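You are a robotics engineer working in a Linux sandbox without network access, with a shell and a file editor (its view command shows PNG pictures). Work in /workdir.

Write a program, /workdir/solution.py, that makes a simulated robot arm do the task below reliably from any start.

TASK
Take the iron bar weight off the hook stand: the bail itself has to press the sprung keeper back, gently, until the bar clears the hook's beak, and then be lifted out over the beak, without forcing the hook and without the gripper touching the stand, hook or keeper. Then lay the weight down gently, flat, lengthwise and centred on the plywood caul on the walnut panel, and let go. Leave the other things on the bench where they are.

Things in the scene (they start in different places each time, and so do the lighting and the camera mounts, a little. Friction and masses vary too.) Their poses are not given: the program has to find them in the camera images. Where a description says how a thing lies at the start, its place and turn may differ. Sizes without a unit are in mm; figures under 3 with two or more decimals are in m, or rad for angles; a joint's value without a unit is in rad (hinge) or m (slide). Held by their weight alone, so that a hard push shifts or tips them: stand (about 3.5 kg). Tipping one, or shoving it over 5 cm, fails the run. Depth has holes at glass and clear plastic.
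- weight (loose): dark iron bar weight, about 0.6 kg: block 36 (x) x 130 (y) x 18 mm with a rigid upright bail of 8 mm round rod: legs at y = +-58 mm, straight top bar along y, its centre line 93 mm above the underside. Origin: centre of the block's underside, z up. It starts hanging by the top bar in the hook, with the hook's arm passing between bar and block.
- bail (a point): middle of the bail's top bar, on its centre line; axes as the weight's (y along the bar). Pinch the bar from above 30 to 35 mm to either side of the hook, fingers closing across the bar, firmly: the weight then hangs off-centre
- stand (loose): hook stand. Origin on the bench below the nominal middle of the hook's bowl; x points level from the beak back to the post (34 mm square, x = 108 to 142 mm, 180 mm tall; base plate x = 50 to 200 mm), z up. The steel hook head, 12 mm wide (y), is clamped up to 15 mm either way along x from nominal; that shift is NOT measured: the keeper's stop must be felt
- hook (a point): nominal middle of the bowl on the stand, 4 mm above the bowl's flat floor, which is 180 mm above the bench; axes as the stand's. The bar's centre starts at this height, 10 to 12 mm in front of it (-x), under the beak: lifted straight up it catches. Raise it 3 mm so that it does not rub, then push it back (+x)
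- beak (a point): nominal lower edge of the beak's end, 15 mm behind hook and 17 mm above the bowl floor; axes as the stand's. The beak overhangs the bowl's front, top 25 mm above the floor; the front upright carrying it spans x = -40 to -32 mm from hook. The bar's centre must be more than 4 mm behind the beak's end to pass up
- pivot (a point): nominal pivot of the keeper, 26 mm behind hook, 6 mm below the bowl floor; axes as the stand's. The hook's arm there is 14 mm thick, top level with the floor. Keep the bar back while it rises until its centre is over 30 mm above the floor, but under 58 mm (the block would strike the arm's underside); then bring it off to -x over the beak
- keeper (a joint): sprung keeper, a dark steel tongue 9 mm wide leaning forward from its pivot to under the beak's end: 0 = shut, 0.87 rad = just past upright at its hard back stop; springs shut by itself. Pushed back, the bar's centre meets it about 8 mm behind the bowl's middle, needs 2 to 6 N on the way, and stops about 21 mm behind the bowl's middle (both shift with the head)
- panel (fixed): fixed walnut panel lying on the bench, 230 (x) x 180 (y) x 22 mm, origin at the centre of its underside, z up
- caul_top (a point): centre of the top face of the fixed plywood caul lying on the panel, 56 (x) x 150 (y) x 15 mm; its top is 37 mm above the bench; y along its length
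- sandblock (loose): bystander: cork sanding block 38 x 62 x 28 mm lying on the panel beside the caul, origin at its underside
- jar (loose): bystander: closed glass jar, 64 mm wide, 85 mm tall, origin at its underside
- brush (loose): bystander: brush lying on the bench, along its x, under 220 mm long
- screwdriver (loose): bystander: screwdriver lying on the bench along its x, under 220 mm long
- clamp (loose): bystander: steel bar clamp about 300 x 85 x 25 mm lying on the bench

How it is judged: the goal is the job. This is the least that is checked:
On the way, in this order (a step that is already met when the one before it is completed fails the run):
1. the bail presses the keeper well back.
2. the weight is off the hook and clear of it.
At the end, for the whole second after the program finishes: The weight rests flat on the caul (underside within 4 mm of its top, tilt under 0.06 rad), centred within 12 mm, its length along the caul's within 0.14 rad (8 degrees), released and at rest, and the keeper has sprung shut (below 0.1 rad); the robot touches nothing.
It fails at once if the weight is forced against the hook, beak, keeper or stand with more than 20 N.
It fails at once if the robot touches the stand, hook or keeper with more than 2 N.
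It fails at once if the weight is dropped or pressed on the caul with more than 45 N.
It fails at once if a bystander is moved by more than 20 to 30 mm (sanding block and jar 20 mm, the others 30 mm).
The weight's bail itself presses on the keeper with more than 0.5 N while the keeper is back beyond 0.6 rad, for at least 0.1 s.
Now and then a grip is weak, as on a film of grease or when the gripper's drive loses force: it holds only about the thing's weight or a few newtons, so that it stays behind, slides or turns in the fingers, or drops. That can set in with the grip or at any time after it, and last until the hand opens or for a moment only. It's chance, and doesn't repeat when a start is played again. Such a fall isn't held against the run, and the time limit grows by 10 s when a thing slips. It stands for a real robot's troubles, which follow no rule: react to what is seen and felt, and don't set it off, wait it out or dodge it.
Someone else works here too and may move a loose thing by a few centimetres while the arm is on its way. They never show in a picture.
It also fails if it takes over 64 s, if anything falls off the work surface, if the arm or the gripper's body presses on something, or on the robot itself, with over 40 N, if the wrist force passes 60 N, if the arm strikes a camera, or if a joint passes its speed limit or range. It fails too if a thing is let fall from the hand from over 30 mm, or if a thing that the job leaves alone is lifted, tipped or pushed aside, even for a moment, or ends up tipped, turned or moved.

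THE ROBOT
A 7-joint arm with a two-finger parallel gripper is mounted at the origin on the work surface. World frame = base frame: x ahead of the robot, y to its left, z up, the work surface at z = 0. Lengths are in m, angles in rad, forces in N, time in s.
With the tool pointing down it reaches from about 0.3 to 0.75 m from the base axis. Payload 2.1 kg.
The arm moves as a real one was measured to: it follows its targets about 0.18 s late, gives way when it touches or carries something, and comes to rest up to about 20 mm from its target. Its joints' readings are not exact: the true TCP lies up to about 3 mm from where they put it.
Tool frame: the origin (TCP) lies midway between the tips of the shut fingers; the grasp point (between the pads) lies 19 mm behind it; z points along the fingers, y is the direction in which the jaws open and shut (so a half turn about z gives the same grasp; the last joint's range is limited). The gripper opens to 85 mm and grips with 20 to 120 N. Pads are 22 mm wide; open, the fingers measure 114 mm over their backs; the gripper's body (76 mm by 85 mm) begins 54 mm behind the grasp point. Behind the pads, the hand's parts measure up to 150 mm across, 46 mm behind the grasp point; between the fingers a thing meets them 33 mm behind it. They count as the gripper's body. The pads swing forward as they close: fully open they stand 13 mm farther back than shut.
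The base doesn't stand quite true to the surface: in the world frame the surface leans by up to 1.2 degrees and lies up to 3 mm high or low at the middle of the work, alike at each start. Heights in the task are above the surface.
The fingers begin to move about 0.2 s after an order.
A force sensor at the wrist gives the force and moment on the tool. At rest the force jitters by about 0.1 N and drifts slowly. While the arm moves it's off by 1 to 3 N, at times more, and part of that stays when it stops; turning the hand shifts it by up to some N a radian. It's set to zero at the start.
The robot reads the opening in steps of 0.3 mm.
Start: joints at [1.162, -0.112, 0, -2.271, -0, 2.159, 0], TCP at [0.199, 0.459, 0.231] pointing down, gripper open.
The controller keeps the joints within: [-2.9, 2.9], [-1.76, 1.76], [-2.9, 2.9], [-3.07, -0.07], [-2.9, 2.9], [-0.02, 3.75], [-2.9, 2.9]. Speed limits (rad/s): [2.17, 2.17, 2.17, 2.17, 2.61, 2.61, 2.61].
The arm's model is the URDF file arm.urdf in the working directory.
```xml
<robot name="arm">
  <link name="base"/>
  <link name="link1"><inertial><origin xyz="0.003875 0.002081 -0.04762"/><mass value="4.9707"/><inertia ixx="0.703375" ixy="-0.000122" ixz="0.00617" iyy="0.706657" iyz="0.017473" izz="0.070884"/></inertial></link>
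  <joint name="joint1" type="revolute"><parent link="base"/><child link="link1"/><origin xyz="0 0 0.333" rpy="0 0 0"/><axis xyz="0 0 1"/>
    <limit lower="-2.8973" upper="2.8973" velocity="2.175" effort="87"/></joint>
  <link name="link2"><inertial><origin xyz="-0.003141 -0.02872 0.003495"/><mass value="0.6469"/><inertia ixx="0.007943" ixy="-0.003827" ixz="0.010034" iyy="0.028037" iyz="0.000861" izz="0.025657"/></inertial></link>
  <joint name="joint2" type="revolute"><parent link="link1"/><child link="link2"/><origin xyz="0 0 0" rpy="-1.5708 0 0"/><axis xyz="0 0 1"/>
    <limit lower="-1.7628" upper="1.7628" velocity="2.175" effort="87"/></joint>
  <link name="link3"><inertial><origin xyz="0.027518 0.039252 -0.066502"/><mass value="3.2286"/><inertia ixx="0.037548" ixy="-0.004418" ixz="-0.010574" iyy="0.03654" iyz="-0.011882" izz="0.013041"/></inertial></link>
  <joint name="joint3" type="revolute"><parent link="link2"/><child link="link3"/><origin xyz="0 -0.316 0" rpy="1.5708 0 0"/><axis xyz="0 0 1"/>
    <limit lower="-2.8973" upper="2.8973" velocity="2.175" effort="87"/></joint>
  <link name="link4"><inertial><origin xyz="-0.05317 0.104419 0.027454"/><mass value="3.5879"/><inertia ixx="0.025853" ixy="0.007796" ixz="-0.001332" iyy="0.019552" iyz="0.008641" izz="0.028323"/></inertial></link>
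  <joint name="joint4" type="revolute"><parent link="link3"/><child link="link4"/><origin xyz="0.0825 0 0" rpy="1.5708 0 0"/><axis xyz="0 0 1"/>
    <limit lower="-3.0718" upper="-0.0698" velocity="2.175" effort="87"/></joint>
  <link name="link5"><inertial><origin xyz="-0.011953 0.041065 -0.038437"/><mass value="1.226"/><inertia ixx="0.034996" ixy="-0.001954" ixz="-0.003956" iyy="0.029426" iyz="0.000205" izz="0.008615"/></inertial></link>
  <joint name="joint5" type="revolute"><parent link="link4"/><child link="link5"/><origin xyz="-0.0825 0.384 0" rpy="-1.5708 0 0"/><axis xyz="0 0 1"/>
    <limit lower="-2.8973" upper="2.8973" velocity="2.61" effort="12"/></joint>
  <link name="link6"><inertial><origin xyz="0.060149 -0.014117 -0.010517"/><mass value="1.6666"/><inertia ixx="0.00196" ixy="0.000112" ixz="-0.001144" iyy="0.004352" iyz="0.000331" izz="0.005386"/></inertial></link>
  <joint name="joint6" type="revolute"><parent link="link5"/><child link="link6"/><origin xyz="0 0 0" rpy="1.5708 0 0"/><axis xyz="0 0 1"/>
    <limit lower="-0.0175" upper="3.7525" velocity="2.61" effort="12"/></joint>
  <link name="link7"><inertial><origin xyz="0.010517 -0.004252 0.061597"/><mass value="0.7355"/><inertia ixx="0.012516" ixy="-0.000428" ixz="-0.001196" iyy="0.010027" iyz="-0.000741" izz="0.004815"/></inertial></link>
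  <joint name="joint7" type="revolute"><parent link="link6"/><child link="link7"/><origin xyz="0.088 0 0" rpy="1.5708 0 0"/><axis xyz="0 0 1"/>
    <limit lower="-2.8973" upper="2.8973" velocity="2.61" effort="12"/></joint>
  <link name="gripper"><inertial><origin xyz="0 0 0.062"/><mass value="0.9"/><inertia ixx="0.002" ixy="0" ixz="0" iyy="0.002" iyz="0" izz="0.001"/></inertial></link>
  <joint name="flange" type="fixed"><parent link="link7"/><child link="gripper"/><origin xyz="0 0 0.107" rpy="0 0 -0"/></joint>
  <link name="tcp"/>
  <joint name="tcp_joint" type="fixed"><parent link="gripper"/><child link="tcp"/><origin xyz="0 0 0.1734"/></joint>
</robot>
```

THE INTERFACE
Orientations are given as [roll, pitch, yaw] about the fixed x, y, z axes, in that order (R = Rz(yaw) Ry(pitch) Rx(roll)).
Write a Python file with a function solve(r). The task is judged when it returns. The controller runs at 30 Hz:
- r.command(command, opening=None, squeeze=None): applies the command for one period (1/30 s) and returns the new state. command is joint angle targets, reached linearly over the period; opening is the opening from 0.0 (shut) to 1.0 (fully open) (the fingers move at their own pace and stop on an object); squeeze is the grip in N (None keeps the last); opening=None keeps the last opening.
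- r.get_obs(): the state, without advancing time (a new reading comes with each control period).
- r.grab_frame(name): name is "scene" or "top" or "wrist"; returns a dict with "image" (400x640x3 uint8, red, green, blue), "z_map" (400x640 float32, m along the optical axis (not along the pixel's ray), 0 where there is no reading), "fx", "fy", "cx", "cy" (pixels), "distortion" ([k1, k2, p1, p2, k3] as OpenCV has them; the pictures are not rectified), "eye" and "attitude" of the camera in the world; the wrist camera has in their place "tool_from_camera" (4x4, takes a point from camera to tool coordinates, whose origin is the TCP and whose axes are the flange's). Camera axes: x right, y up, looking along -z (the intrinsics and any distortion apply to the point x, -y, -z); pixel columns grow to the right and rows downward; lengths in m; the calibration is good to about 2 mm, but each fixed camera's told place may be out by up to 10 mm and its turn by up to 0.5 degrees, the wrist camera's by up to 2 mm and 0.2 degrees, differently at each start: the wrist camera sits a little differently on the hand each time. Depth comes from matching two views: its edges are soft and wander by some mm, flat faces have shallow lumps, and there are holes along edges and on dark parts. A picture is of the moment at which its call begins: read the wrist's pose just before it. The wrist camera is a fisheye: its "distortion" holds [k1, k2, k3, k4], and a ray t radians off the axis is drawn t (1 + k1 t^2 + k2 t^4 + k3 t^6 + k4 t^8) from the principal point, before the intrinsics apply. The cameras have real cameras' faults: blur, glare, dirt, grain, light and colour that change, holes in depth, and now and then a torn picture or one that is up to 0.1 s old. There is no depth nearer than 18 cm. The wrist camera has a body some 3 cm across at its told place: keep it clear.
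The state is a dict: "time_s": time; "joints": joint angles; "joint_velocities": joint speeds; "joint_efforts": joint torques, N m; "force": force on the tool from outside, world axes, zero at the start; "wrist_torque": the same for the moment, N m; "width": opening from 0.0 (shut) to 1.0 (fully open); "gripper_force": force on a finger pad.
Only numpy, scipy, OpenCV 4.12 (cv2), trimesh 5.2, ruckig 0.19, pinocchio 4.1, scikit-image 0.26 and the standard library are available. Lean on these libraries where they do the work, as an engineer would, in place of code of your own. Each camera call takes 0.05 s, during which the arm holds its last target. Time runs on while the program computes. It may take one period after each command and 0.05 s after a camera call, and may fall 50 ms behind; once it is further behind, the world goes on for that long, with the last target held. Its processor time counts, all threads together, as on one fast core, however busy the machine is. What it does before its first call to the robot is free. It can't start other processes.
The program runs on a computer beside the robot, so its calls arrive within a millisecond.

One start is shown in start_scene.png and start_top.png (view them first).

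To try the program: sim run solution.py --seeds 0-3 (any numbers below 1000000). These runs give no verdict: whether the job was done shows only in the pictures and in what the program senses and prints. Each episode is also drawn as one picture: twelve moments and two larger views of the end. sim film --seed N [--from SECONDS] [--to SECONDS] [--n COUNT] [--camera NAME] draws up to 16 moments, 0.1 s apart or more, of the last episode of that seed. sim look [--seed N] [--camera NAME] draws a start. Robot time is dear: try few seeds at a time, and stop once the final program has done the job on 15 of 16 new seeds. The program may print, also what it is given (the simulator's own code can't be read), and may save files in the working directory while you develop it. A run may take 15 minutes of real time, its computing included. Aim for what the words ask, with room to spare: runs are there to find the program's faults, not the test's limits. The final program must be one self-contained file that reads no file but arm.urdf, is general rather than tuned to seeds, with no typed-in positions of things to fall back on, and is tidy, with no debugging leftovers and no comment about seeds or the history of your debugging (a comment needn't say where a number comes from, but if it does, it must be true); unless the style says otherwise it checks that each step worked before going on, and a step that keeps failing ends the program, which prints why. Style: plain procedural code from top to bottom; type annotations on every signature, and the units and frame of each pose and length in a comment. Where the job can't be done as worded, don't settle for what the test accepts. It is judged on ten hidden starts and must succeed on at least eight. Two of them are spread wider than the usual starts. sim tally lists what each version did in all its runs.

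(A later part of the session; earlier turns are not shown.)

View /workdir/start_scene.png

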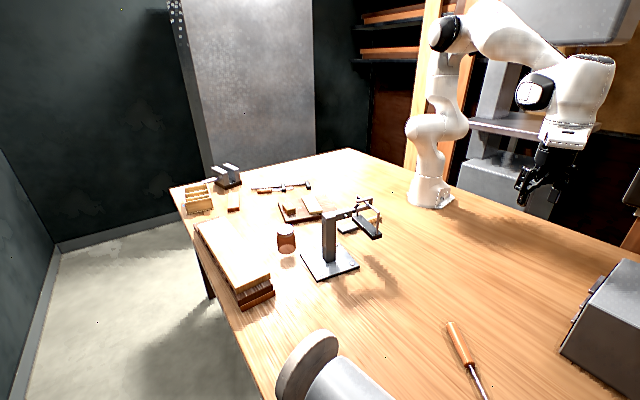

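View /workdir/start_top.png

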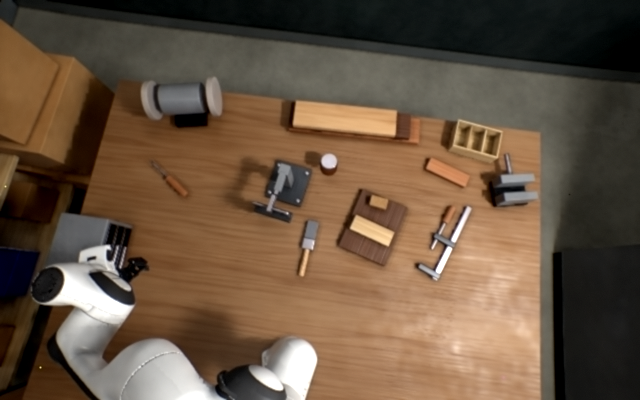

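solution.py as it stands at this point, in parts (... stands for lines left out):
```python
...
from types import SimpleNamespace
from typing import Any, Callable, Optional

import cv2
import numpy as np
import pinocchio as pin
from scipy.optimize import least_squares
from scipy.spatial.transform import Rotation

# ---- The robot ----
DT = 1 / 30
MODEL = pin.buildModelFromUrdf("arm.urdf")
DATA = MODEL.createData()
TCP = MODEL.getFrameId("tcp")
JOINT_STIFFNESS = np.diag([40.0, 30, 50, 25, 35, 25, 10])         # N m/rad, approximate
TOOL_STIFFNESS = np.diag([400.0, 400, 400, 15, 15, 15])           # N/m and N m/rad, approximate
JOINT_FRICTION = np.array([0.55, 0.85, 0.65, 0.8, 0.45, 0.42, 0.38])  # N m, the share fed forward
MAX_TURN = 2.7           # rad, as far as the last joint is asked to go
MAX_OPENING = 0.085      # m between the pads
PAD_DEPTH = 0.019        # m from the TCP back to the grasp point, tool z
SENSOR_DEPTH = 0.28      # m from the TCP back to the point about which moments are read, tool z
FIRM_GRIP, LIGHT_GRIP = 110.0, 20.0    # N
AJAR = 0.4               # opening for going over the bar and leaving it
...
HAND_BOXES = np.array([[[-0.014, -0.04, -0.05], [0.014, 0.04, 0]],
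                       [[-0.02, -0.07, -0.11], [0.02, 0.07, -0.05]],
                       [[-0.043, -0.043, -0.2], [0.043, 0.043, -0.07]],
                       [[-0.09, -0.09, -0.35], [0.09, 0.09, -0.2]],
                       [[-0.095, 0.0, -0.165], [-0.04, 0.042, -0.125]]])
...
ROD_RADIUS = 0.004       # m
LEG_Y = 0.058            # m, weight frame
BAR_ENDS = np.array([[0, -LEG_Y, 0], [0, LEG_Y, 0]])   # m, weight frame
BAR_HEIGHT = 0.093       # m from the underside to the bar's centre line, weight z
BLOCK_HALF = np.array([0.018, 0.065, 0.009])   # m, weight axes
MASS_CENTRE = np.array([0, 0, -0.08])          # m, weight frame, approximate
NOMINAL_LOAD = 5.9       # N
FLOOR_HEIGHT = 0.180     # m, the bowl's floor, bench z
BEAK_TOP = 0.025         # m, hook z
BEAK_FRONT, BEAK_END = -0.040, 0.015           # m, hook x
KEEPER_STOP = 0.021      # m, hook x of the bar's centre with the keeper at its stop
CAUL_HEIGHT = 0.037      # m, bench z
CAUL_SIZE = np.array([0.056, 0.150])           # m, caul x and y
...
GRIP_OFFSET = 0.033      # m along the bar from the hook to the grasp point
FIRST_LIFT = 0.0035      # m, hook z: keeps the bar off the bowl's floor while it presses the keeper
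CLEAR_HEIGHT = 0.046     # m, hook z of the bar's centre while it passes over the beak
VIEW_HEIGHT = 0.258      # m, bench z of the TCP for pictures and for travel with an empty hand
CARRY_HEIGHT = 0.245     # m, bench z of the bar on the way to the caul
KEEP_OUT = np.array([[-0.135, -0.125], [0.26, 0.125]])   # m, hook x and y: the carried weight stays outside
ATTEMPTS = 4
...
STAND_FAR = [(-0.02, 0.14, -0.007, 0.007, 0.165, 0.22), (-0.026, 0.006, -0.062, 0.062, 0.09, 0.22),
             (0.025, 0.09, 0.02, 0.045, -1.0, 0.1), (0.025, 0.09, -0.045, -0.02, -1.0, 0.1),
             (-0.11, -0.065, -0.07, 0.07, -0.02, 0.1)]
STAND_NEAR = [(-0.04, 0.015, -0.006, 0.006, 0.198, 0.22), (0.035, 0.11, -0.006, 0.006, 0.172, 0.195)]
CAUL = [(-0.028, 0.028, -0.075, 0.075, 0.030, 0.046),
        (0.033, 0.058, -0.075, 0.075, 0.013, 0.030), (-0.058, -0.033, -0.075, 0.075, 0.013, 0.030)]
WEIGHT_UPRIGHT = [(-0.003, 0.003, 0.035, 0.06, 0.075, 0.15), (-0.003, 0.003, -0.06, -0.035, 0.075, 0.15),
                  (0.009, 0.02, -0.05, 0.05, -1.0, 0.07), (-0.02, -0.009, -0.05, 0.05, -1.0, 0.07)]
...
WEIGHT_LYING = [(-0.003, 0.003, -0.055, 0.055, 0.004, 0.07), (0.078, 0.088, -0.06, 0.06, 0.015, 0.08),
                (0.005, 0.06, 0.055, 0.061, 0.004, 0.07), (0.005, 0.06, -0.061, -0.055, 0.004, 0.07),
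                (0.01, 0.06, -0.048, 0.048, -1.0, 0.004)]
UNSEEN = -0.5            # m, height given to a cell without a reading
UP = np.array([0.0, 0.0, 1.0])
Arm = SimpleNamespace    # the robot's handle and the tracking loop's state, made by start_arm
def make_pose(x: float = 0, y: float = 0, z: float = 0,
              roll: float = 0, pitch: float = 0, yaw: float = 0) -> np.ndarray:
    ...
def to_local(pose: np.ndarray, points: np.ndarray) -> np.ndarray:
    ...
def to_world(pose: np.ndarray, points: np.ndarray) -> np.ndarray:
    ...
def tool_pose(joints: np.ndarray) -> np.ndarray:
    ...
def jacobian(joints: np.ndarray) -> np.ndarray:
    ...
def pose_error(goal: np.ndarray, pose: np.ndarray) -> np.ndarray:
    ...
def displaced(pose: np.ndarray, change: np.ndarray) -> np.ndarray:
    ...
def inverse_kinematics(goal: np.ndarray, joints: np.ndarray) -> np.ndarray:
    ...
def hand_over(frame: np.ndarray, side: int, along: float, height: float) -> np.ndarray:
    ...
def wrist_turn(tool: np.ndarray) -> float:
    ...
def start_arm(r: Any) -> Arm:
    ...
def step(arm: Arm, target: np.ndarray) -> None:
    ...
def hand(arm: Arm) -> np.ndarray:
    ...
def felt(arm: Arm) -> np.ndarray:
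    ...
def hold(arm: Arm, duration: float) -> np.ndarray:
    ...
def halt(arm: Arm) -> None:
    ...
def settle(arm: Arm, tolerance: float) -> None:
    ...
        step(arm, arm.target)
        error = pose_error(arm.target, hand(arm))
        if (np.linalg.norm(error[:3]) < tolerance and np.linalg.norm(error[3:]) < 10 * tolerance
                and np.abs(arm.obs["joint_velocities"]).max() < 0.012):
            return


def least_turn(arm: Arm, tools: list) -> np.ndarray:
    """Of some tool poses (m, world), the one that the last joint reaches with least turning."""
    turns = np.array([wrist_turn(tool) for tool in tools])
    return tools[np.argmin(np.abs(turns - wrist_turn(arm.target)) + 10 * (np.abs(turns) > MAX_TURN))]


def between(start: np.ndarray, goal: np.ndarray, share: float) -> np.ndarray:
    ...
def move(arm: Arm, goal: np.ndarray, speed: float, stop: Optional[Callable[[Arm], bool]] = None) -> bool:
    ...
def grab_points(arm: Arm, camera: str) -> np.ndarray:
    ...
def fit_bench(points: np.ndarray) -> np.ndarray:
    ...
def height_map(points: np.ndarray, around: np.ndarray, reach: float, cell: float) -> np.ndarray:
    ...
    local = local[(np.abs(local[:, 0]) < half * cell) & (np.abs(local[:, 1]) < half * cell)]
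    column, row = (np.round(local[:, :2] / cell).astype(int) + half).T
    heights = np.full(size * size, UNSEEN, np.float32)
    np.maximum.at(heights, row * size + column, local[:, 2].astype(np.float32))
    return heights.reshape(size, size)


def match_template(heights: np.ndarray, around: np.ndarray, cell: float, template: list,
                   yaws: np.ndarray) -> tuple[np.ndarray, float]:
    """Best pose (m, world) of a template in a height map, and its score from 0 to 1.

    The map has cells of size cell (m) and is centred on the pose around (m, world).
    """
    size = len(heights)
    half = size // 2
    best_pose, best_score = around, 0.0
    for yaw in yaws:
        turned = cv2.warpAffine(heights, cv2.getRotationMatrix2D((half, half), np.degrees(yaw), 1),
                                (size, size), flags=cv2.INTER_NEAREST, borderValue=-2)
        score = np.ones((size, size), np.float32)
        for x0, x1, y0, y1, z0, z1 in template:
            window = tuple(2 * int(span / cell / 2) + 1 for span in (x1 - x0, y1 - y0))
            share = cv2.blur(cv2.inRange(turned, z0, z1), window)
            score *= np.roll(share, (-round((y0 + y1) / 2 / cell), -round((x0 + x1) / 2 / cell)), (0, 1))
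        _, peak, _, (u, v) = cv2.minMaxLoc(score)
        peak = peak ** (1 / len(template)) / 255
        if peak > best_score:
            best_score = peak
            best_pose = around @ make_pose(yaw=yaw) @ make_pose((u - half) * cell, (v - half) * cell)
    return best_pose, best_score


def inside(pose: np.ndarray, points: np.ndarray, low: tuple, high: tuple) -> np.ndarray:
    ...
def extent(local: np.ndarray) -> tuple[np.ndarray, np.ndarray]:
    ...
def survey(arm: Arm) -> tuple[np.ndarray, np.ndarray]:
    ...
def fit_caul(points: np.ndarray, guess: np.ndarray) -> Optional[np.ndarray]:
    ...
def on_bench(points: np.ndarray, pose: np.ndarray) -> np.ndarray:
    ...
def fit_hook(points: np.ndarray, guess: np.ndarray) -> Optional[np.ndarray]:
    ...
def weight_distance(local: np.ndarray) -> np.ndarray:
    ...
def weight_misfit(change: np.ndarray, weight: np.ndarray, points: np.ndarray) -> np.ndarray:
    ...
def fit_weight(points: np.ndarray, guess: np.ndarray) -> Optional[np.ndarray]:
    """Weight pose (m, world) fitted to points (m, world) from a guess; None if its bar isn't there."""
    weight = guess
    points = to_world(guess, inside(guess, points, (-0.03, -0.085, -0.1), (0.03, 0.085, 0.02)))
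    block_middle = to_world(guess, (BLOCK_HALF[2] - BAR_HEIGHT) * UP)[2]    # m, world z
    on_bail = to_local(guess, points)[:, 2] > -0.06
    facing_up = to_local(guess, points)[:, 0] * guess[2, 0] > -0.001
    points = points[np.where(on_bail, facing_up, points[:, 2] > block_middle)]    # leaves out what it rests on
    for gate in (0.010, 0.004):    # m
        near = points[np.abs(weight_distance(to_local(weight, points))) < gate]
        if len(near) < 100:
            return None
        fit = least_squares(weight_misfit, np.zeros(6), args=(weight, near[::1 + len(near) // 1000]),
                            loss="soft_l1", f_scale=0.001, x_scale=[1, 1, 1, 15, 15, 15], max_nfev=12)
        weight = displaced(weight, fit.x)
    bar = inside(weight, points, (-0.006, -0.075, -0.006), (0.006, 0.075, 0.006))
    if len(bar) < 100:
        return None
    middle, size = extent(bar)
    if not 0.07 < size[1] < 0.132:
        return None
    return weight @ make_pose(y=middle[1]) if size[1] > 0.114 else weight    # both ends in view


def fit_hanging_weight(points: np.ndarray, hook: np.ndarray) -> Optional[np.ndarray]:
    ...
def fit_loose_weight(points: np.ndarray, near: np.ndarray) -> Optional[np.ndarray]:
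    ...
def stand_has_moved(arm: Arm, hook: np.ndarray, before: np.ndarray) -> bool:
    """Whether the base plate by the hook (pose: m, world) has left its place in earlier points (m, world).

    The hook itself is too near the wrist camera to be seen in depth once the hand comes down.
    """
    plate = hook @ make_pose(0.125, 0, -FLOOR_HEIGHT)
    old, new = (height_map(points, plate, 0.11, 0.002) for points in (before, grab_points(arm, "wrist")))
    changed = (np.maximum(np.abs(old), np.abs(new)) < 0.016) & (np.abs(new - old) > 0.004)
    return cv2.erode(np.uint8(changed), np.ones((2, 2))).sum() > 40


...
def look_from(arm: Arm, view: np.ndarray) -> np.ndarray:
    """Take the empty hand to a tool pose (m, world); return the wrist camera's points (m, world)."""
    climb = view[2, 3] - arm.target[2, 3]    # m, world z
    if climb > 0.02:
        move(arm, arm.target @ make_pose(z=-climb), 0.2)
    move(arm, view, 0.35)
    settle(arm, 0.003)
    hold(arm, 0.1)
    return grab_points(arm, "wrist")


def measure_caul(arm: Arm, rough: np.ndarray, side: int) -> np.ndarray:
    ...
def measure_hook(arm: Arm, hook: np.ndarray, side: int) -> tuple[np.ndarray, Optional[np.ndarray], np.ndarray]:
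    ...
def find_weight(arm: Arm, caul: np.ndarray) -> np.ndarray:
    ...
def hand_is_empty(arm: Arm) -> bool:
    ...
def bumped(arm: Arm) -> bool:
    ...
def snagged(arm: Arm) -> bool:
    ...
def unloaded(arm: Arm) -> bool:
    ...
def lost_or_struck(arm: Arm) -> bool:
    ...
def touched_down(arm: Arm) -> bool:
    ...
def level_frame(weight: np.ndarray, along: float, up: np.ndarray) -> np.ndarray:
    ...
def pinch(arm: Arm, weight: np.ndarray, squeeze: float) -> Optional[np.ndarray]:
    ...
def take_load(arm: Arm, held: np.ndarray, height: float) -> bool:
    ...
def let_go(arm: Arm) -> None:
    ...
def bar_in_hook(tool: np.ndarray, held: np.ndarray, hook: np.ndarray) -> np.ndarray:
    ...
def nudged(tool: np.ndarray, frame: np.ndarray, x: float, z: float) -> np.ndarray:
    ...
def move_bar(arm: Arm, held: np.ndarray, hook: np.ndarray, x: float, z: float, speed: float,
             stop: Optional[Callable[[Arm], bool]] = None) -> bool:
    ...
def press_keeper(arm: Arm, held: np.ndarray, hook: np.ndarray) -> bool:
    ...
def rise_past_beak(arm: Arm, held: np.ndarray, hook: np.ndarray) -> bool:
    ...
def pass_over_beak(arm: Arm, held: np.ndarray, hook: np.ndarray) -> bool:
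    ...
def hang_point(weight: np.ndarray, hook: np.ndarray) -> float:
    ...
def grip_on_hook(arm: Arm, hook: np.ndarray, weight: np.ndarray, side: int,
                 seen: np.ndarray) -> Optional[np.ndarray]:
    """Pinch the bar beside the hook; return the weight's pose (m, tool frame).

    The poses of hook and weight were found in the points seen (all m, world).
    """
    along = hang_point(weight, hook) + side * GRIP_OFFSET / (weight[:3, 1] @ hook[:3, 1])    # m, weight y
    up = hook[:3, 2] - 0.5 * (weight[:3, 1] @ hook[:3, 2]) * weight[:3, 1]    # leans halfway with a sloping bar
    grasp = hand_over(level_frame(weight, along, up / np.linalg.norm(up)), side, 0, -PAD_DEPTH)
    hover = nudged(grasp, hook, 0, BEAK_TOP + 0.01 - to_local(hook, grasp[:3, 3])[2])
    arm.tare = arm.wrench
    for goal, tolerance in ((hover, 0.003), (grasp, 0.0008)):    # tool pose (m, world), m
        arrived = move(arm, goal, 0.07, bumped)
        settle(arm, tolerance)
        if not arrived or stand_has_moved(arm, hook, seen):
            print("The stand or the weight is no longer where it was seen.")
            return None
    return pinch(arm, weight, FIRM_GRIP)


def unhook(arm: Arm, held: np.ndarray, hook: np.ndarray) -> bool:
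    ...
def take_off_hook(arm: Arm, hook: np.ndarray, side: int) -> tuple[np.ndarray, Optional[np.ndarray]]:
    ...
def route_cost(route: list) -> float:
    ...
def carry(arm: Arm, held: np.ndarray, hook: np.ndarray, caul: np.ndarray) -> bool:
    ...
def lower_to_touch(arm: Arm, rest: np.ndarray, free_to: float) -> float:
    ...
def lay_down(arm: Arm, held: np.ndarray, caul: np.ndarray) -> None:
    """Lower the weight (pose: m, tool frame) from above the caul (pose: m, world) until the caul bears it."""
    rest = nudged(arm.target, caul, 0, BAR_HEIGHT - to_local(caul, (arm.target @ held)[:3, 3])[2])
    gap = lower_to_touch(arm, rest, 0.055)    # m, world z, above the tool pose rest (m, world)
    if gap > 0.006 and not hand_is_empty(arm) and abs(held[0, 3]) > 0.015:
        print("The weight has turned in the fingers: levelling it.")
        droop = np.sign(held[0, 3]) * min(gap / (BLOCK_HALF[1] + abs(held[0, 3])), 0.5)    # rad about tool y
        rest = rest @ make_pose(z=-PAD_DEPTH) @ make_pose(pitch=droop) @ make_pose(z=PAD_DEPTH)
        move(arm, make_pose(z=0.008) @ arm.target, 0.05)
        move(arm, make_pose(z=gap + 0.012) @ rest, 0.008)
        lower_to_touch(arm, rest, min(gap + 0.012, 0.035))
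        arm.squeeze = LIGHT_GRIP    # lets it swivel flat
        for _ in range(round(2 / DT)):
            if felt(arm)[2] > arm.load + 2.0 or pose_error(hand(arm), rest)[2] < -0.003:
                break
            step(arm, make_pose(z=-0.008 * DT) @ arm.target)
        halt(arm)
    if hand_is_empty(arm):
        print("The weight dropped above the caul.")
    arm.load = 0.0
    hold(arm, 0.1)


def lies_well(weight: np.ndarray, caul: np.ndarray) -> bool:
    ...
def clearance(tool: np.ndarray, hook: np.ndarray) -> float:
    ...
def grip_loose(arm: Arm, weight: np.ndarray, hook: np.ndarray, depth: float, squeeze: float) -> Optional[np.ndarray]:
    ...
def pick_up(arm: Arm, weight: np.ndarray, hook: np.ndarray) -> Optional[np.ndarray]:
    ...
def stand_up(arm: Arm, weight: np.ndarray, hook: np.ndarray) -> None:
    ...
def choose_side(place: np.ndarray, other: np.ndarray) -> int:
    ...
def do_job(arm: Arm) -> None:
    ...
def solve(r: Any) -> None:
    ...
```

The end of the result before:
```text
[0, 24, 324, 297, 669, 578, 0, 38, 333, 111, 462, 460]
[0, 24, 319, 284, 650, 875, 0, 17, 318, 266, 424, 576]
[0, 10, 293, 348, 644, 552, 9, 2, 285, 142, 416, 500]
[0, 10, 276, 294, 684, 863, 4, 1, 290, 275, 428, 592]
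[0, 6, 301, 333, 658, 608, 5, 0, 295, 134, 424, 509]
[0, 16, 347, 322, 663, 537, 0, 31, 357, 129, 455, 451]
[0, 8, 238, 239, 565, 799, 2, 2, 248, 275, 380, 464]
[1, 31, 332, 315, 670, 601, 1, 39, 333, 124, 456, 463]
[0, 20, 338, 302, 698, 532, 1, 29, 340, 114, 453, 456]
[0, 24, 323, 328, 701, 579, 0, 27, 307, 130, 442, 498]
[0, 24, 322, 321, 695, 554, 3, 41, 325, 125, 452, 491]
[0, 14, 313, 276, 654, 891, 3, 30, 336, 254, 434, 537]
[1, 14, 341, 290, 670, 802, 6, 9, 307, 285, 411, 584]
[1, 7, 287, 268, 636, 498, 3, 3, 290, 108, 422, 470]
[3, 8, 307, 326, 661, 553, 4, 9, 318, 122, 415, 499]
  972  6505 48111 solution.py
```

```bash
cd /workdir; python3 - <<'E'
s=open('p2.py').read()
s=s.replace("""min(gap + 0.012, 0.035))
        arm.squeeze""","""min(gap + 0.012, 0.035))
    if gap > 0.006 and not hand_is_empty(arm):
        arm.squeeze""").replace("""        for _ in range(round(2 / DT)):
            if felt""","""        for _ in range(round(5 / DT)):
            if felt""")
s=s.replace("    rest = nudged(arm.target, caul, 0, BAR_HEIGHT - to_local(caul, (arm.target @ held)[:3, 3])[2])\n","    rest = nudged(arm.target, caul, 0, BAR_HEIGHT - to_local(caul, (arm.target @ held)[:3, 3])[2])    # m, world\n").replace("# m, world z, above the tool pose rest (m, world)","# m, world z")
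s=s.replace("side, 0, -PAD_DEPTH)\n    hover = nudged(grasp, hook, 0, BEAK_TOP + 0.01 - to_local(hook, grasp[:3, 3])[2])","side, 0, -PAD_DEPTH)    # m, world\n    hover = nudged(grasp, hook, 0, BEAK_TOP + 0.01 - to_local(hook, grasp[:3, 3])[2])    # m, world")
open('p2.py','w').write(s)
s=open('p1.py').read()
s=s.replace("from scipy.spatial.transform import Rotation\n","").replace(".sum() > 40",".sum() > 60")
s=s.replace("template: list,","template: list[tuple],").replace("tools: list)","tools: list[np.ndarray])")
open('p1.py','w').write(s)
E
cat p1.py p2.py | grep -v DBG > solution.py; sed -n 308,680p solution.py
```

```bash
cd /workdir; sim run solution.py --seeds 100-107 | grep -v drawn
```

```text
                   yaws: np.ndarray) -> tuple[np.ndarray, float]:
    """Best pose (m, world) of a template in a height map, and its score from 0 to 1.

    The map has cells of size cell (m) and is centred on the pose around (m, world).
    """
    size = len(heights)
    half = size // 2
    best_pose, best_score = around, 0.0
    for yaw in yaws:
        turned = cv2.warpAffine(heights, cv2.getRotationMatrix2D((half, half), np.degrees(yaw), 1),
                                (size, size), flags=cv2.INTER_NEAREST, borderValue=-2)
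        score = np.ones((size, size), np.float32)
        for x0, x1, y0, y1, z0, z1 in template:
            window = tuple(2 * int(span / cell / 2) + 1 for span in (x1 - x0, y1 - y0))
            share = cv2.blur(cv2.inRange(turned, z0, z1), window)
            score *= np.roll(share, (-round((y0 + y1) / 2 / cell), -round((x0 + x1) / 2 / cell)), (0, 1))
        _, peak, _, (u, v) = cv2.minMaxLoc(score)
        peak = peak ** (1 / len(template)) / 255
        if peak > best_score:
            best_score = peak
            best_pose = around @ make_pose(yaw=yaw) @ make_pose((u - half) * cell, (v - half) * cell)
    return best_pose, best_score


def inside(pose: np.ndarray, points: np.ndarray, low: tuple, high: tuple) -> np.ndarray:
    """Those of points (m, world) within a box, box and result in the frame of pose (m)."""
    local = to_local(pose, points)
    for axis in (2, 1, 0):
        local = local[(local[:, axis] > low[axis]) & (local[:, axis] < high[axis])]
    return local


def extent(local: np.ndarray) -> tuple[np.ndarray, np.ndarray]:
    """Middle and size in x and y of evenly spread points (m, any frame), strays ignored."""
    low, high = np.percentile(local[:, :2], [1, 99], axis=0)
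    return (low + high) / 2, (high - low) / 0.98


def survey(arm: Arm) -> tuple[np.ndarray, np.ndarray]:
    """Rough poses (m, world) of the stand and the caul, at bench level, from the top camera."""
    for _ in range(3):
        points = grab_points(arm, "top")
        middle = fit_bench(points) @ make_pose(x=0.45)
        heights = height_map(points, middle, 0.75, 0.005)
        heights = np.where(heights == UNSEEN, cv2.dilate(heights, None), heights)
        stand, stand_score = match_template(heights, middle, 0.005, STAND_FAR, np.arange(-2, 2, 0.1))
        caul, caul_score = match_template(heights, middle, 0.005, CAUL, np.arange(-1.6, 1.6, 0.1))
        if stand_score > 0.75 and caul_score > 0.6:
            return stand, caul
    raise RuntimeError("the top camera does not show both the stand and the caul")


def fit_caul(points: np.ndarray, guess: np.ndarray) -> Optional[np.ndarray]:
    """Pose of the caul (m, world) from wrist points (m, world) near a guessed pose."""
    around = on_bench(points, guess)
    heights = height_map(points, around, 0.16, 0.003)
    caul, score = match_template(heights, around, 0.003, CAUL, np.arange(-0.3, 0.31, 0.05))
    caul = caul @ make_pose(z=CAUL_HEIGHT)
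    for _ in range(2):
        top = inside(caul, points, (-0.036, -0.085, -0.005), (0.036, 0.085, 0.005))
        if score < 0.6 or len(top) < 1000:
            return None
        angle = np.radians((cv2.minAreaRect(np.float32(1000 * top[:, :2]))[2] + 45) % 90 - 45)
        middle, size = extent(to_local(make_pose(yaw=angle), top))
        caul = caul @ make_pose(yaw=angle) @ make_pose(*middle, np.median(top[:, 2]))
    return caul if np.abs(size - CAUL_SIZE).max() < 0.006 else None


def on_bench(points: np.ndarray, pose: np.ndarray) -> np.ndarray:
    """Level pose (m, world) right below pose, on the bench seen in points (m, world)."""
    bench = fit_bench(points)
    x, y, _ = to_local(bench, pose[:3, 3])
    return bench @ make_pose(x, y, yaw=np.arctan2(-pose[0, 1], pose[1, 1]))


def fit_hook(points: np.ndarray, guess: np.ndarray) -> Optional[np.ndarray]:
    """Pose of the hook frame (m, world) from wrist points (m, world) near a guessed pose."""
    high = points[points[:, 2] > FLOOR_HEIGHT - 0.03]
    around = on_bench(points, guess)
    heights = height_map(high, around, 0.2, 0.002)
    hook, score = match_template(heights, around, 0.002, STAND_NEAR, np.arange(-0.6, 0.61, 0.04))
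    hook = hook @ make_pose(z=FLOOR_HEIGHT)
    for _ in range(2):
        beak = inside(hook, high, (-0.05, -0.01, BEAK_TOP - 0.003), (0.025, 0.01, BEAK_TOP + 0.003))
        shank = inside(hook, high, (0.06, -0.022, -0.003), (0.13, 0.022, 0.003))
        if score < 0.6 or len(beak) < 300 or len(shank) < 100:
            return None
        middle, size = extent(beak)
        heading = extent(shank)[0] - middle
        hook = (hook @ make_pose(*middle, np.median(beak[:, 2]), yaw=np.arctan2(heading[1], heading[0]))
                @ make_pose(-(BEAK_FRONT + BEAK_END) / 2, 0, -BEAK_TOP))
    return hook if abs(size[0] - (BEAK_END - BEAK_FRONT)) < 0.005 else None


def weight_distance(local: np.ndarray) -> np.ndarray:
    """Signed distance (m) of points (m, weight frame) from the weight's surface."""
    x, y, z = local[:, 0], np.abs(local[:, 1]), local[:, 2]
    bar = x ** 2 + np.maximum(y - LEG_Y, 0) ** 2 + z ** 2
    leg = x ** 2 + (y - LEG_Y) ** 2 + (z - np.clip(z, 2 * BLOCK_HALF[2] - BAR_HEIGHT, 0)) ** 2
    out = np.abs(local - (BLOCK_HALF[2] - BAR_HEIGHT) * UP) - BLOCK_HALF
    block = np.linalg.norm(np.maximum(out, 0), axis=1) + np.minimum(out.max(axis=1), 0)
    return np.minimum(np.sqrt(np.minimum(bar, leg)) - ROD_RADIUS, block)


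def weight_misfit(change: np.ndarray, weight: np.ndarray, points: np.ndarray) -> np.ndarray:
    """Distances (m) of points (m, world) from the displaced weight, and a weak pull to its pose."""
    return np.r_[weight_distance(to_local(displaced(weight, change), points)), 0.1 * change[:3], 0.01 * change[3:]]


def fit_weight(points: np.ndarray, guess: np.ndarray) -> Optional[np.ndarray]:
    """Weight pose (m, world) fitted to points (m, world) from a guess; None if its bar isn't there."""
    weight = guess
    points = to_world(guess, inside(guess, points, (-0.03, -0.085, -0.1), (0.03, 0.085, 0.02)))
    block_middle = to_world(guess, (BLOCK_HALF[2] - BAR_HEIGHT) * UP)[2]    # m, world z
    on_bail = to_local(guess, points)[:, 2] > -0.06
    facing_up = to_local(guess, points)[:, 0] * guess[2, 0] > -0.001
    points = points[np.where(on_bail, facing_up, points[:, 2] > block_middle)]    # leaves out what it rests on
    for gate in (0.010, 0.004):    # m
        near = points[np.abs(weight_distance(to_local(weight, points))) < gate]
        if len(near) < 100:
            return None
        fit = least_squares(weight_misfit, np.zeros(6), args=(weight, near[::1 + len(near) // 1000]),
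                            loss="soft_l1", f_scale=0.001, x_scale=[1, 1, 1, 15, 15, 15], max_nfev=12)
        weight = displaced(weight, fit.x)
    bar = inside(weight, points, (-0.006, -0.075, -0.006), (0.006, 0.075, 0.006))
    if len(bar) < 100:
        return None
    middle, size = extent(bar)
    if not 0.07 < size[1] < 0.132:
        return None
    return weight @ make_pose(y=middle[1]) if size[1] > 0.114 else weight    # both ends in view


def fit_hanging_weight(points: np.ndarray, hook: np.ndarray) -> Optional[np.ndarray]:
    """Pose (m, world) of the weight on the hook (pose: m, world), from wrist points (m, world)."""
    local = inside(hook, points, (-0.075, -0.13, -0.13), (0.095, 0.13, 0.07))
    local = local[np.abs(local[:, 1]) > np.where(local[:, 0] < 0.03, 0.013, 0.023)]    # leaves out the stand
    rods = local[local[:, 2] > -0.04]
    if len(rods) < 200:
        return None
    dx, dy, x, y = cv2.fitLine(np.float32(1000 * rods[:, :2]), cv2.DIST_HUBER, 0, 0.01, 0.01).ravel()
    if abs(dy) < 0.5:
        return None
    points = to_world(hook, local)
    bail = hook @ make_pose((x - y * dx / dy) / 1000, yaw=-np.arctan(dx / dy))    # m, world: its plane is x = 0
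    rods = inside(bail, points, (-0.007, -0.13, -0.04), (0.007, 0.13, 0.07))
    if len(rods) < 200:
        return None
    slope, top = np.polyfit(rods[:, 1], rods[:, 2], 1)
    if np.median(np.abs(top + slope * rods[:, 1] - rods[:, 2])) < 0.002:
        middle = extent(rods)[0][1]
        return fit_weight(points, bail @ make_pose(0, middle, top + slope * middle - 0.003, np.arctan(slope)))
    # After a slip it may hang by a corner of the bail, the bar down one side and a leg down the other.
    apex = np.median(rods[:, 2] + np.abs(rods[:, 1])) - ROD_RADIUS    # m, hook z
    fits = [fit_weight(points, bail @ make_pose(z=apex, roll=roll) @ make_pose(y=-np.sign(roll) * LEG_Y))
            for roll in (-0.75, -0.5, 0.5, 0.75)]
    return max((fit for fit in fits if fit is not None), default=None,
               key=lambda fit: np.sum(np.abs(weight_distance(to_local(fit, points))) < 0.0015))


def fit_loose_weight(points: np.ndarray, near: np.ndarray) -> Optional[np.ndarray]:
    """Pose (m, world) of the weight, upright or on its side, in wrist points (m, world) near a pose."""
    around = on_bench(points, near)
    heights = height_map(points, around, 0.28, 0.0025)
    seen, window = heights != UNSEEN, np.ones((13, 13))
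    lowest = cv2.erode(np.where(seen, heights, np.float32(1)), window)
    relief = seen * cv2.morphologyEx(np.where(seen, heights, lowest), cv2.MORPH_TOPHAT, window)
    for surface, template, yaws in ((heights, WEIGHT_UPRIGHT, np.arange(-1.6, 1.6, 0.06)),
                                    (relief, WEIGHT_LYING, np.arange(-np.pi, np.pi, 0.06))):
        spot, score = match_template(surface, around, 0.0025, template, yaws)
        bar = inside(spot, points, (-0.004, -0.05, template[0][4]), (0.004, 0.05, 0.15))
        block = inside(spot, points, (0.076, -0.05, 0.02), (0.09, 0.05, 0.1))
        if score < 0.7 or len(bar) < 100 or (template is WEIGHT_LYING and len(block) < 100):
            continue
        slope, top = np.polyfit(bar[:, 1], bar[:, 2], 1)
        pitch = 0.0
        if template is WEIGHT_LYING:
            rise = top - ROD_RADIUS - (np.median(block[:, 2]) - BLOCK_HALF[0])
            pitch = -np.arctan2(BAR_HEIGHT - BLOCK_HALF[2], rise)
        guess = spot @ make_pose(z=top - ROD_RADIUS, roll=np.arctan(slope)) @ make_pose(pitch=pitch)
        weight = fit_weight(points, guess)
        if weight is not None:
            return weight
    return None


def stand_has_moved(arm: Arm, hook: np.ndarray, before: np.ndarray) -> bool:
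    """Whether the base plate by the hook (pose: m, world) has left its place in earlier points (m, world).

    The hook itself is too near the wrist camera to be seen in depth once the hand comes down.
    """
    plate = hook @ make_pose(0.125, 0, -FLOOR_HEIGHT)
    old, new = (height_map(points, plate, 0.11, 0.002) for points in (before, grab_points(arm, "wrist")))
    changed = (np.maximum(np.abs(old), np.abs(new)) < 0.016) & (np.abs(new - old) > 0.004)
    return cv2.erode(np.uint8(changed), np.ones((2, 2))).sum() > 60


# ---- Looking ----

def look_from(arm: Arm, view: np.ndarray) -> np.ndarray:
    """Take the empty hand to a tool pose (m, world); return the wrist camera's points (m, world)."""
    climb = view[2, 3] - arm.target[2, 3]    # m, world z
    if climb > 0.02:
        move(arm, arm.target @ make_pose(z=-climb), 0.2)
    move(arm, view, 0.35)
    settle(arm, 0.003)
    hold(arm, 0.1)
    return grab_points(arm, "wrist")


def measure_caul(arm: Arm, rough: np.ndarray, side: int) -> np.ndarray:
    """Pose of the caul (m, world), from close above its rough pose on the bench (m, world)."""
    for along in (0.02, 0.05, -0.01):    # m, caul y
        caul = fit_caul(look_from(arm, hand_over(rough, side, along, VIEW_HEIGHT)), rough)
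        if caul is not None:
            return caul
    raise RuntimeError("the wrist camera does not find the caul")


def measure_hook(arm: Arm, hook: np.ndarray, side: int) -> tuple[np.ndarray, Optional[np.ndarray], np.ndarray]:
    """Look at the hook until two pictures agree, starting from its last known pose (m, world).

    Returns the poses of the hook and of the weight on it, if any, and the last points (m, world).
    """
    weight, bar_x, empty_views = None, 0.0, 0    # bar_x: m, hook frame
    for _ in range(10):
        view = hand_over(hook @ make_pose(bar_x), side, GRIP_OFFSET, VIEW_HEIGHT - FLOOR_HEIGHT)
        points = look_from(arm, view)
        seen = fit_hook(points, hook)
        if seen is None:
            seen = fit_hook(look_from(arm, view @ make_pose(z=-0.05)), hook)
            hook = seen if seen is not None else hook
            continue
        hook, earlier, weight = seen, weight, fit_hanging_weight(points, seen)
        if weight is None:
            empty_views += 1
            if empty_views == 3:
                return hook, None, points
        elif earlier is not None and np.linalg.norm(to_local(weight, to_world(earlier, BAR_ENDS)) - BAR_ENDS) < 0.004:
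            return hook, weight, points
        else:
            bar_x = to_local(hook, weight[:3, 3])[0]
    raise RuntimeError("the wrist camera gets no steady view of the hook and the weight")


def find_weight(arm: Arm, caul: np.ndarray) -> np.ndarray:
    """Pose (m, world) of the weight, sought from above where it left the hand; caul's pose gives the level."""
    x, y, _ = to_local(caul, arm.target[:3, 3])    # m, caul frame
    heading = arm.target[:3, 0] @ caul[:3, :3]
    view = caul @ make_pose(x, y, VIEW_HEIGHT - CAUL_HEIGHT, np.pi, 0, np.arctan2(heading[1], heading[0]))
    for ahead, up in ((0.02, 0.0), (0.06, 0.05), (0.18, 0.05), (-0.12, 0.05)):    # m, tool x and -z
        points = look_from(arm, view @ make_pose(ahead, 0, -up))
        weight = fit_loose_weight(points, arm.target)
        if weight is not None:
            return weight
    raise RuntimeError("the weight is not to be seen, upright or on its side, near where it left the hand")


# ---- Gripping ----

def hand_is_empty(arm: Arm) -> bool:
    return arm.obs["width"] * MAX_OPENING < 0.0012 or arm.obs["gripper_force"] < 0.05


def bumped(arm: Arm) -> bool:
    """Whether the tool meets something; a sideways touch shows more cleanly in the moment than in the force."""
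    return abs(felt(arm)[2] + arm.load) > 4.0 or np.linalg.norm((arm.wrench - arm.tare)[3:]) > 0.8


def snagged(arm: Arm) -> bool:
    """Whether something holds the load down."""
    return -felt(arm)[2] > arm.load + 4.0


def unloaded(arm: Arm) -> bool:
    """Whether most of the load has left the hand."""
    return -felt(arm)[2] < 0.35 * arm.load


def lost_or_struck(arm: Arm) -> bool:
    return hand_is_empty(arm) or np.linalg.norm(felt(arm) + arm.load * UP) > 12.0


def touched_down(arm: Arm) -> bool:
    return felt(arm)[2] > 3.0


def level_frame(weight: np.ndarray, along: float, up: np.ndarray) -> np.ndarray:
    """Pose (m, world) on the bar at y = along (m, weight frame), with z along up and x across the bar."""
    across = np.cross(weight[:3, 1], up)
    across /= np.linalg.norm(across)
    frame = weight @ make_pose(y=along)
    frame[:3, :3] = np.c_[across, np.cross(up, across), up]
    return frame


def pinch(arm: Arm, weight: np.ndarray, squeeze: float) -> Optional[np.ndarray]:
    """Shut the fingers on the bar (weight pose: m, world); return the weight's pose (m, tool frame)."""
    arm.opening, arm.squeeze = 0.0, squeeze
    arm.tare = hold(arm, 0.2)    # the fingers have yet to move
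    hold(arm, 0.45)
    if hand_is_empty(arm) or arm.obs["width"] * MAX_OPENING > 3 * ROD_RADIUS:
        print("The fingers missed the bar.")
        return None
    held = np.linalg.inv(hand(arm)) @ weight
    held[1, 3] = 0    # the fingers centre the bar
    return held


def take_load(arm: Arm, held: np.ndarray, height: float) -> bool:
    """Raise the pinched weight (pose: m, tool frame) by height (m, world z); True if it comes along."""
    for _ in range(12):
        arm.load += NOMINAL_LOAD / 12
        step(arm, make_pose(z=height / 12) @ arm.target)
    settle(arm, 0.0015)
    wrench = hold(arm, 0.2) - arm.tare
    load = -wrench[2]
    lever = hand(arm)[:3, :3] @ (to_world(held, MASS_CENTRE) + SENSOR_DEPTH * UP)    # m, world axes
    odd_moment = (wrench[3:] - np.cross(lever, -load * UP)) @ hand(arm)[:3, 1]
    if load < 0.6 * NOMINAL_LOAD or abs(odd_moment) > 0.02 * load:
        return False
    arm.load = min(load, 1.3 * NOMINAL_LOAD)
    return True


def let_go(arm: Arm) -> None:
    arm.opening = AJAR
    hold(arm, 0.1)
    arm.load = 0.0
    hold(arm, 0.45)


# ---- Off the hook ----

def bar_in_hook(tool: np.ndarray, held: np.ndarray, hook: np.ndarray) -> np.ndarray:
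    """Where the bar crosses the hook's middle plane (m, hook frame); held is in the tool frame."""
    start, end = to_local(hook, to_world(tool @ held, BAR_ENDS))
    return start + (end - start) * start[1] / (start[1] - end[1])


def nudged(tool: np.ndarray, frame: np.ndarray, x: float, z: float) -> np.ndarray:
    """Tool pose (m, world) shifted by x and z (m) along frame's axes."""
    return make_pose(*frame[:3, :3] @ [x, 0, z]) @ tool


def move_bar(arm: Arm, held: np.ndarray, hook: np.ndarray, x: float, z: float, speed: float,
             stop: Optional[Callable[[Arm], bool]] = None) -> bool:
    """Move the held bar to x and z (m, hook frame) at about speed (m/s)."""
    bar = bar_in_hook(arm.target, held, hook)
    return move(arm, nudged(arm.target, hook, x - bar[0], z - bar[2]), speed, stop)


def press_keeper(arm: Arm, held: np.ndarray, hook: np.ndarray) -> bool:
    """Push the bar back until the keeper's stop is felt; False if it slips or jams on the way.

    The stand slides under little more force than the spring needs, so the stop is told
    by its stiffness: the force climbs while the bar no longer advances.
    """
    places, forces = [], []    # m and N along hook x
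    for _ in range(round(9 / DT)):
        place = bar_in_hook(hand(arm), held, hook)[0]
        force = -felt(arm) @ hook[:3, 0]
        places.append(place)
        forces.append(force)
        spring = np.array(forces)[np.array(places) < place - 0.0005][-6:]
        at_stop = place > KEEPER_STOP - 0.0045 and len(spring) > 0 and force > spring.mean() + 1.2
        if at_stop or place > KEEPER_STOP + 0.005:
            print(f"The bar presses the keeper with {force:.1f} N, {1000 * place:.1f} mm behind the bowl's middle.")
            return force > 1.0
        if force > 10.0 or unloaded(arm):
            return False
        speed = np.interp(place, [0.004, 0.014], [0.018, 0.006])    # m/s
        step(arm, nudged(arm.target, hook, speed * DT, 0))
```

```text
seed 100: ran (30.42 s, 0.2 s of it while the program computed)
  peaks (forces smoothed over 0.04 s; joint_speed as a share of its limit): {'wrist_N': 9.34, 'joint_speed': 0.6}
  printed:
    The bar presses the keeper with 6.1 N, 21.6 mm behind the bowl's middle.
    The weight is -1.2, -1.5, -0.1 mm from its place, skewed by -0.001 and sloping by -0.001 rad.
    Done: the weight rests on the caul.
seed 101: ran (31.19 s, 0.47 s of it while the program computed)
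  peaks (forces smoothed over 0.04 s; joint_speed as a share of its limit): {'wrist_N': 9.35, 'joint_speed': 0.38}
  printed:
    The bar presses the keeper with 6.5 N, 21.6 mm behind the bowl's middle.
    The weight is 2.2, 0.9, 0.1 mm from its place, skewed by -0.007 and sloping by 0.001 rad.
    Done: the weight rests on the caul.
seed 102: ran (29.24 s, 0.29 s of it while the program computed)
  peaks (forces smoothed over 0.04 s; joint_speed as a share of its limit): {'wrist_N': 8.04, 'joint_speed': 0.59}
  printed:
    The bar presses the keeper with 6.6 N, 20.7 mm behind the bowl's middle.
    The weight is 0.9, -0.8, 0.5 mm from its place, skewed by -0.005 and sloping by 0.001 rad.
    Done: the weight rests on the caul.
seed 103: ran (32.57 s, 0.25 s of it while the program computed)
  peaks (forces smoothed over 0.04 s; joint_speed as a share of its limit): {'wrist_N': 8.03, 'joint_speed': 0.56}
  printed:
    The bar presses the keeper with 6.0 N, 22.1 mm behind the bowl's middle.
    The weight is 2.4, -1.5, 0.1 mm from its place, skewed by -0.005 and sloping by 0.002 rad.
    Done: the weight rests on the caul.
seed 104: ran (29.42 s, 0.07 s of it while the program computed)
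  peaks (forces smoothed over 0.04 s; joint_speed as a share of its limit): {'wrist_N': 8.47, 'joint_speed': 0.53}
  printed:
    The bar presses the keeper with 6.3 N, 20.7 mm behind the bowl's middle.
    The weight is 1.6, -1.1, 0.2 mm from its place, skewed by -0.006 and sloping by -0.001 rad.
    Done: the weight rests on the caul.
seed 105: ran (41.88 s, 0.33 s of it while the program computed)
  peaks (forces smoothed over 0.04 s; joint_speed as a share of its limit): {'wrist_N': 9.72, 'joint_speed': 0.53}
  printed:
    The bar slipped or jammed on its way to the keeper's stop.
    The bar presses the keeper with 6.7 N, 20.5 mm behind the bowl's middle.
    The weight has turned in the fingers: levelling it.
    The weight is -1.3, -0.5, -0.3 mm from its place, skewed by 0.008 and sloping by 0.002 rad.
    Done: the weight rests on the caul.
seed 106: ran (30.02 s, 0.51 s of it while the program computed)
  peaks (forces smoothed over 0.04 s; joint_speed as a share of its limit): {'wrist_N': 9.03, 'joint_speed': 0.4}
  printed:
    The bar presses the keeper with 7.0 N, 21.3 mm behind the bowl's middle.
    The weight is 2.3, 0.5, 0.2 mm from its place, skewed by -0.005 and sloping by 0.001 rad.
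    Done: the weight rests on the caul.
seed 107: ran (32.45 s, 0.37 s of it while the program computed)
  peaks (forces smoothed over 0.04 s; joint_speed as a share of its limit): {'wrist_N': 8.0, 'joint_speed': 0.58}
  printed:
    The bar presses the keeper with 6.1 N, 21.4 mm behind the bowl's middle.
    The weight is -2.2, -1.1, -0.0 mm from its place, skewed by 0.011 and sloping by 0.000 rad.
    Done: the weight rests on the caul.
8 run
```

View /workdir/pics

```bash
cd /workdir; sim run solution.py --seeds 108-115 | grep -v drawn; sim film --seed 105 --from 10 --to 40 --n 16 --camera wrist; sim film --seed 106 --from 13 --to 19 --n 12 --camera wrist
```

```text
52M	/workdir/pics
1.9M	/workdir/pics/film_13_1.png
1.8M	/workdir/pics/film_13_2.png
1.8M	/workdir/pics/film_13_3.png
1.8M	/workdir/pics/film_13_4.png
1.8M	/workdir/pics/film_16_5.png
1.8M	/workdir/pics/film_16_6.png
1.8M	/workdir/pics/film_16_7.png
1.8M	/workdir/pics/film_18_8.png
1.9M	/workdir/pics/film_18_9.png
1.8M	/workdir/pics/film_19_0.png
1.8M	/workdir/pics/film_20_10.png
1.8M	/workdir/pics/film_21_11.png
1.8M	/workdir/pics/film_22_12.png
1.8M	/workdir/pics/film_23_13.png
1.8M	/workdir/pics/film_24_14.png
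1.8M	/workdir/pics/film_25_11.png
1.8M	/workdir/pics/film_26_12.png
1.8M	/workdir/pics/film_34_100.png
1.8M	/workdir/pics/film_34_101.png
1.8M	/workdir/pics/film_34_102.png
1.8M	/workdir/pics/film_34_103.png
1.8M	/workdir/pics/film_34_104.png
1.8M	/workdir/pics/film_34_105.png
1.9M	/workdir/pics/film_34_106.png
1.8M	/workdir/pics/film_34_107.png
1.7M	/workdir/pics/film_8_2.png
1.6M	/workdir/pics/film_8_3.png
1.8M	/workdir/pics/film_9_2.png
1.3M	/workdir/pics/part_0_12.png
1.3M	/workdir/pics/part_1_10.png
```

```text
seed 108: ran (31.1 s, 0.28 s of it while the program computed)
  peaks (forces smoothed over 0.04 s; joint_speed as a share of its limit): {'wrist_N': 7.91, 'joint_speed': 0.6}
  printed:
    The bar presses the keeper with 6.2 N, 20.9 mm behind the bowl's middle.
    The weight is 0.3, -2.1, -0.5 mm from its place, skewed by 0.008 and sloping by 0.002 rad.
    Done: the weight rests on the caul.
seed 109: ran (31.88 s, 0.4 s of it while the program computed)
  peaks (forces smoothed over 0.04 s; joint_speed as a share of its limit): {'wrist_N': 7.92, 'joint_speed': 0.49}
  printed:
    The bar presses the keeper with 6.5 N, 23.8 mm behind the bowl's middle.
    The weight is 1.1, 1.0, -0.0 mm from its place, skewed by -0.006 and sloping by -0.001 rad.
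    Done: the weight rests on the caul.
seed 110: ran (30.74 s, 0.26 s of it while the program computed)
  peaks (forces smoothed over 0.04 s; joint_speed as a share of its limit): {'wrist_N': 9.5, 'joint_speed': 0.48}
  printed:
    The bar presses the keeper with 6.5 N, 23.0 mm behind the bowl's middle.
    The weight is 1.1, -0.9, -0.3 mm from its place, skewed by 0.001 and sloping by 0.001 rad.
    Done: the weight rests on the caul.
seed 111: ran (30.88 s, 0.33 s of it while the program computed)
  peaks (forces smoothed over 0.04 s; joint_speed as a share of its limit): {'wrist_N': 8.18, 'joint_speed': 0.41}
  printed:
    The bar presses the keeper with 6.2 N, 21.7 mm behind the bowl's middle.
    The weight is -0.8, -0.5, 0.0 mm from its place, skewed by -0.006 and sloping by -0.001 rad.
    Done: the weight rests on the caul.
seed 112: ran (32.32 s, 0.14 s of it while the program computed)
  peaks (forces smoothed over 0.04 s; joint_speed as a share of its limit): {'wrist_N': 9.74, 'joint_speed': 0.58}
  printed:
    The bar presses the keeper with 6.5 N, 22.1 mm behind the bowl's middle.
    The weight is -0.6, -1.3, 0.2 mm from its place, skewed by 0.002 and sloping by -0.001 rad.
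    Done: the weight rests on the caul.
seed 113: ran (30.53 s, 0.78 s of it while the program computed)
  peaks (forces smoothed over 0.04 s; joint_speed as a share of its limit): {'wrist_N': 7.82, 'joint_speed': 0.54}
  printed:
    The bar presses the keeper with 6.4 N, 21.4 mm behind the bowl's middle.
    The weight is 0.3, -0.7, 0.4 mm from its place, skewed by 0.007 and sloping by 0.001 rad.
    Done: the weight rests on the caul.
seed 114: ran (30.33 s, 0.68 s of it while the program computed)
  peaks (forces smoothed over 0.04 s; joint_speed as a share of its limit): {'wrist_N': 8.44, 'joint_speed': 0.52}
  printed:
    The bar presses the keeper with 6.4 N, 22.7 mm behind the bowl's middle.
    The weight is 1.2, 0.1, -0.0 mm from its place, skewed by -0.000 and sloping by -0.001 rad.
    Done: the weight rests on the caul.
seed 115: ran (32.14 s, 0.26 s of it while the program computed)
  peaks (forces smoothed over 0.04 s; joint_speed as a share of its limit): {'wrist_N': 8.12, 'joint_speed': 0.54}
  printed:
    The bar presses the keeper with 6.4 N, 22.8 mm behind the bowl's middle.
    The weight is 2.0, -1.5, 0.4 mm from its place, skewed by 0.003 and sloping by -0.007 rad.
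    Done: the weight rests on the caul.
8 run
picture: /workdir/pics/part_2_105.png
picture: /workdir/pics/part_3_106.png
```

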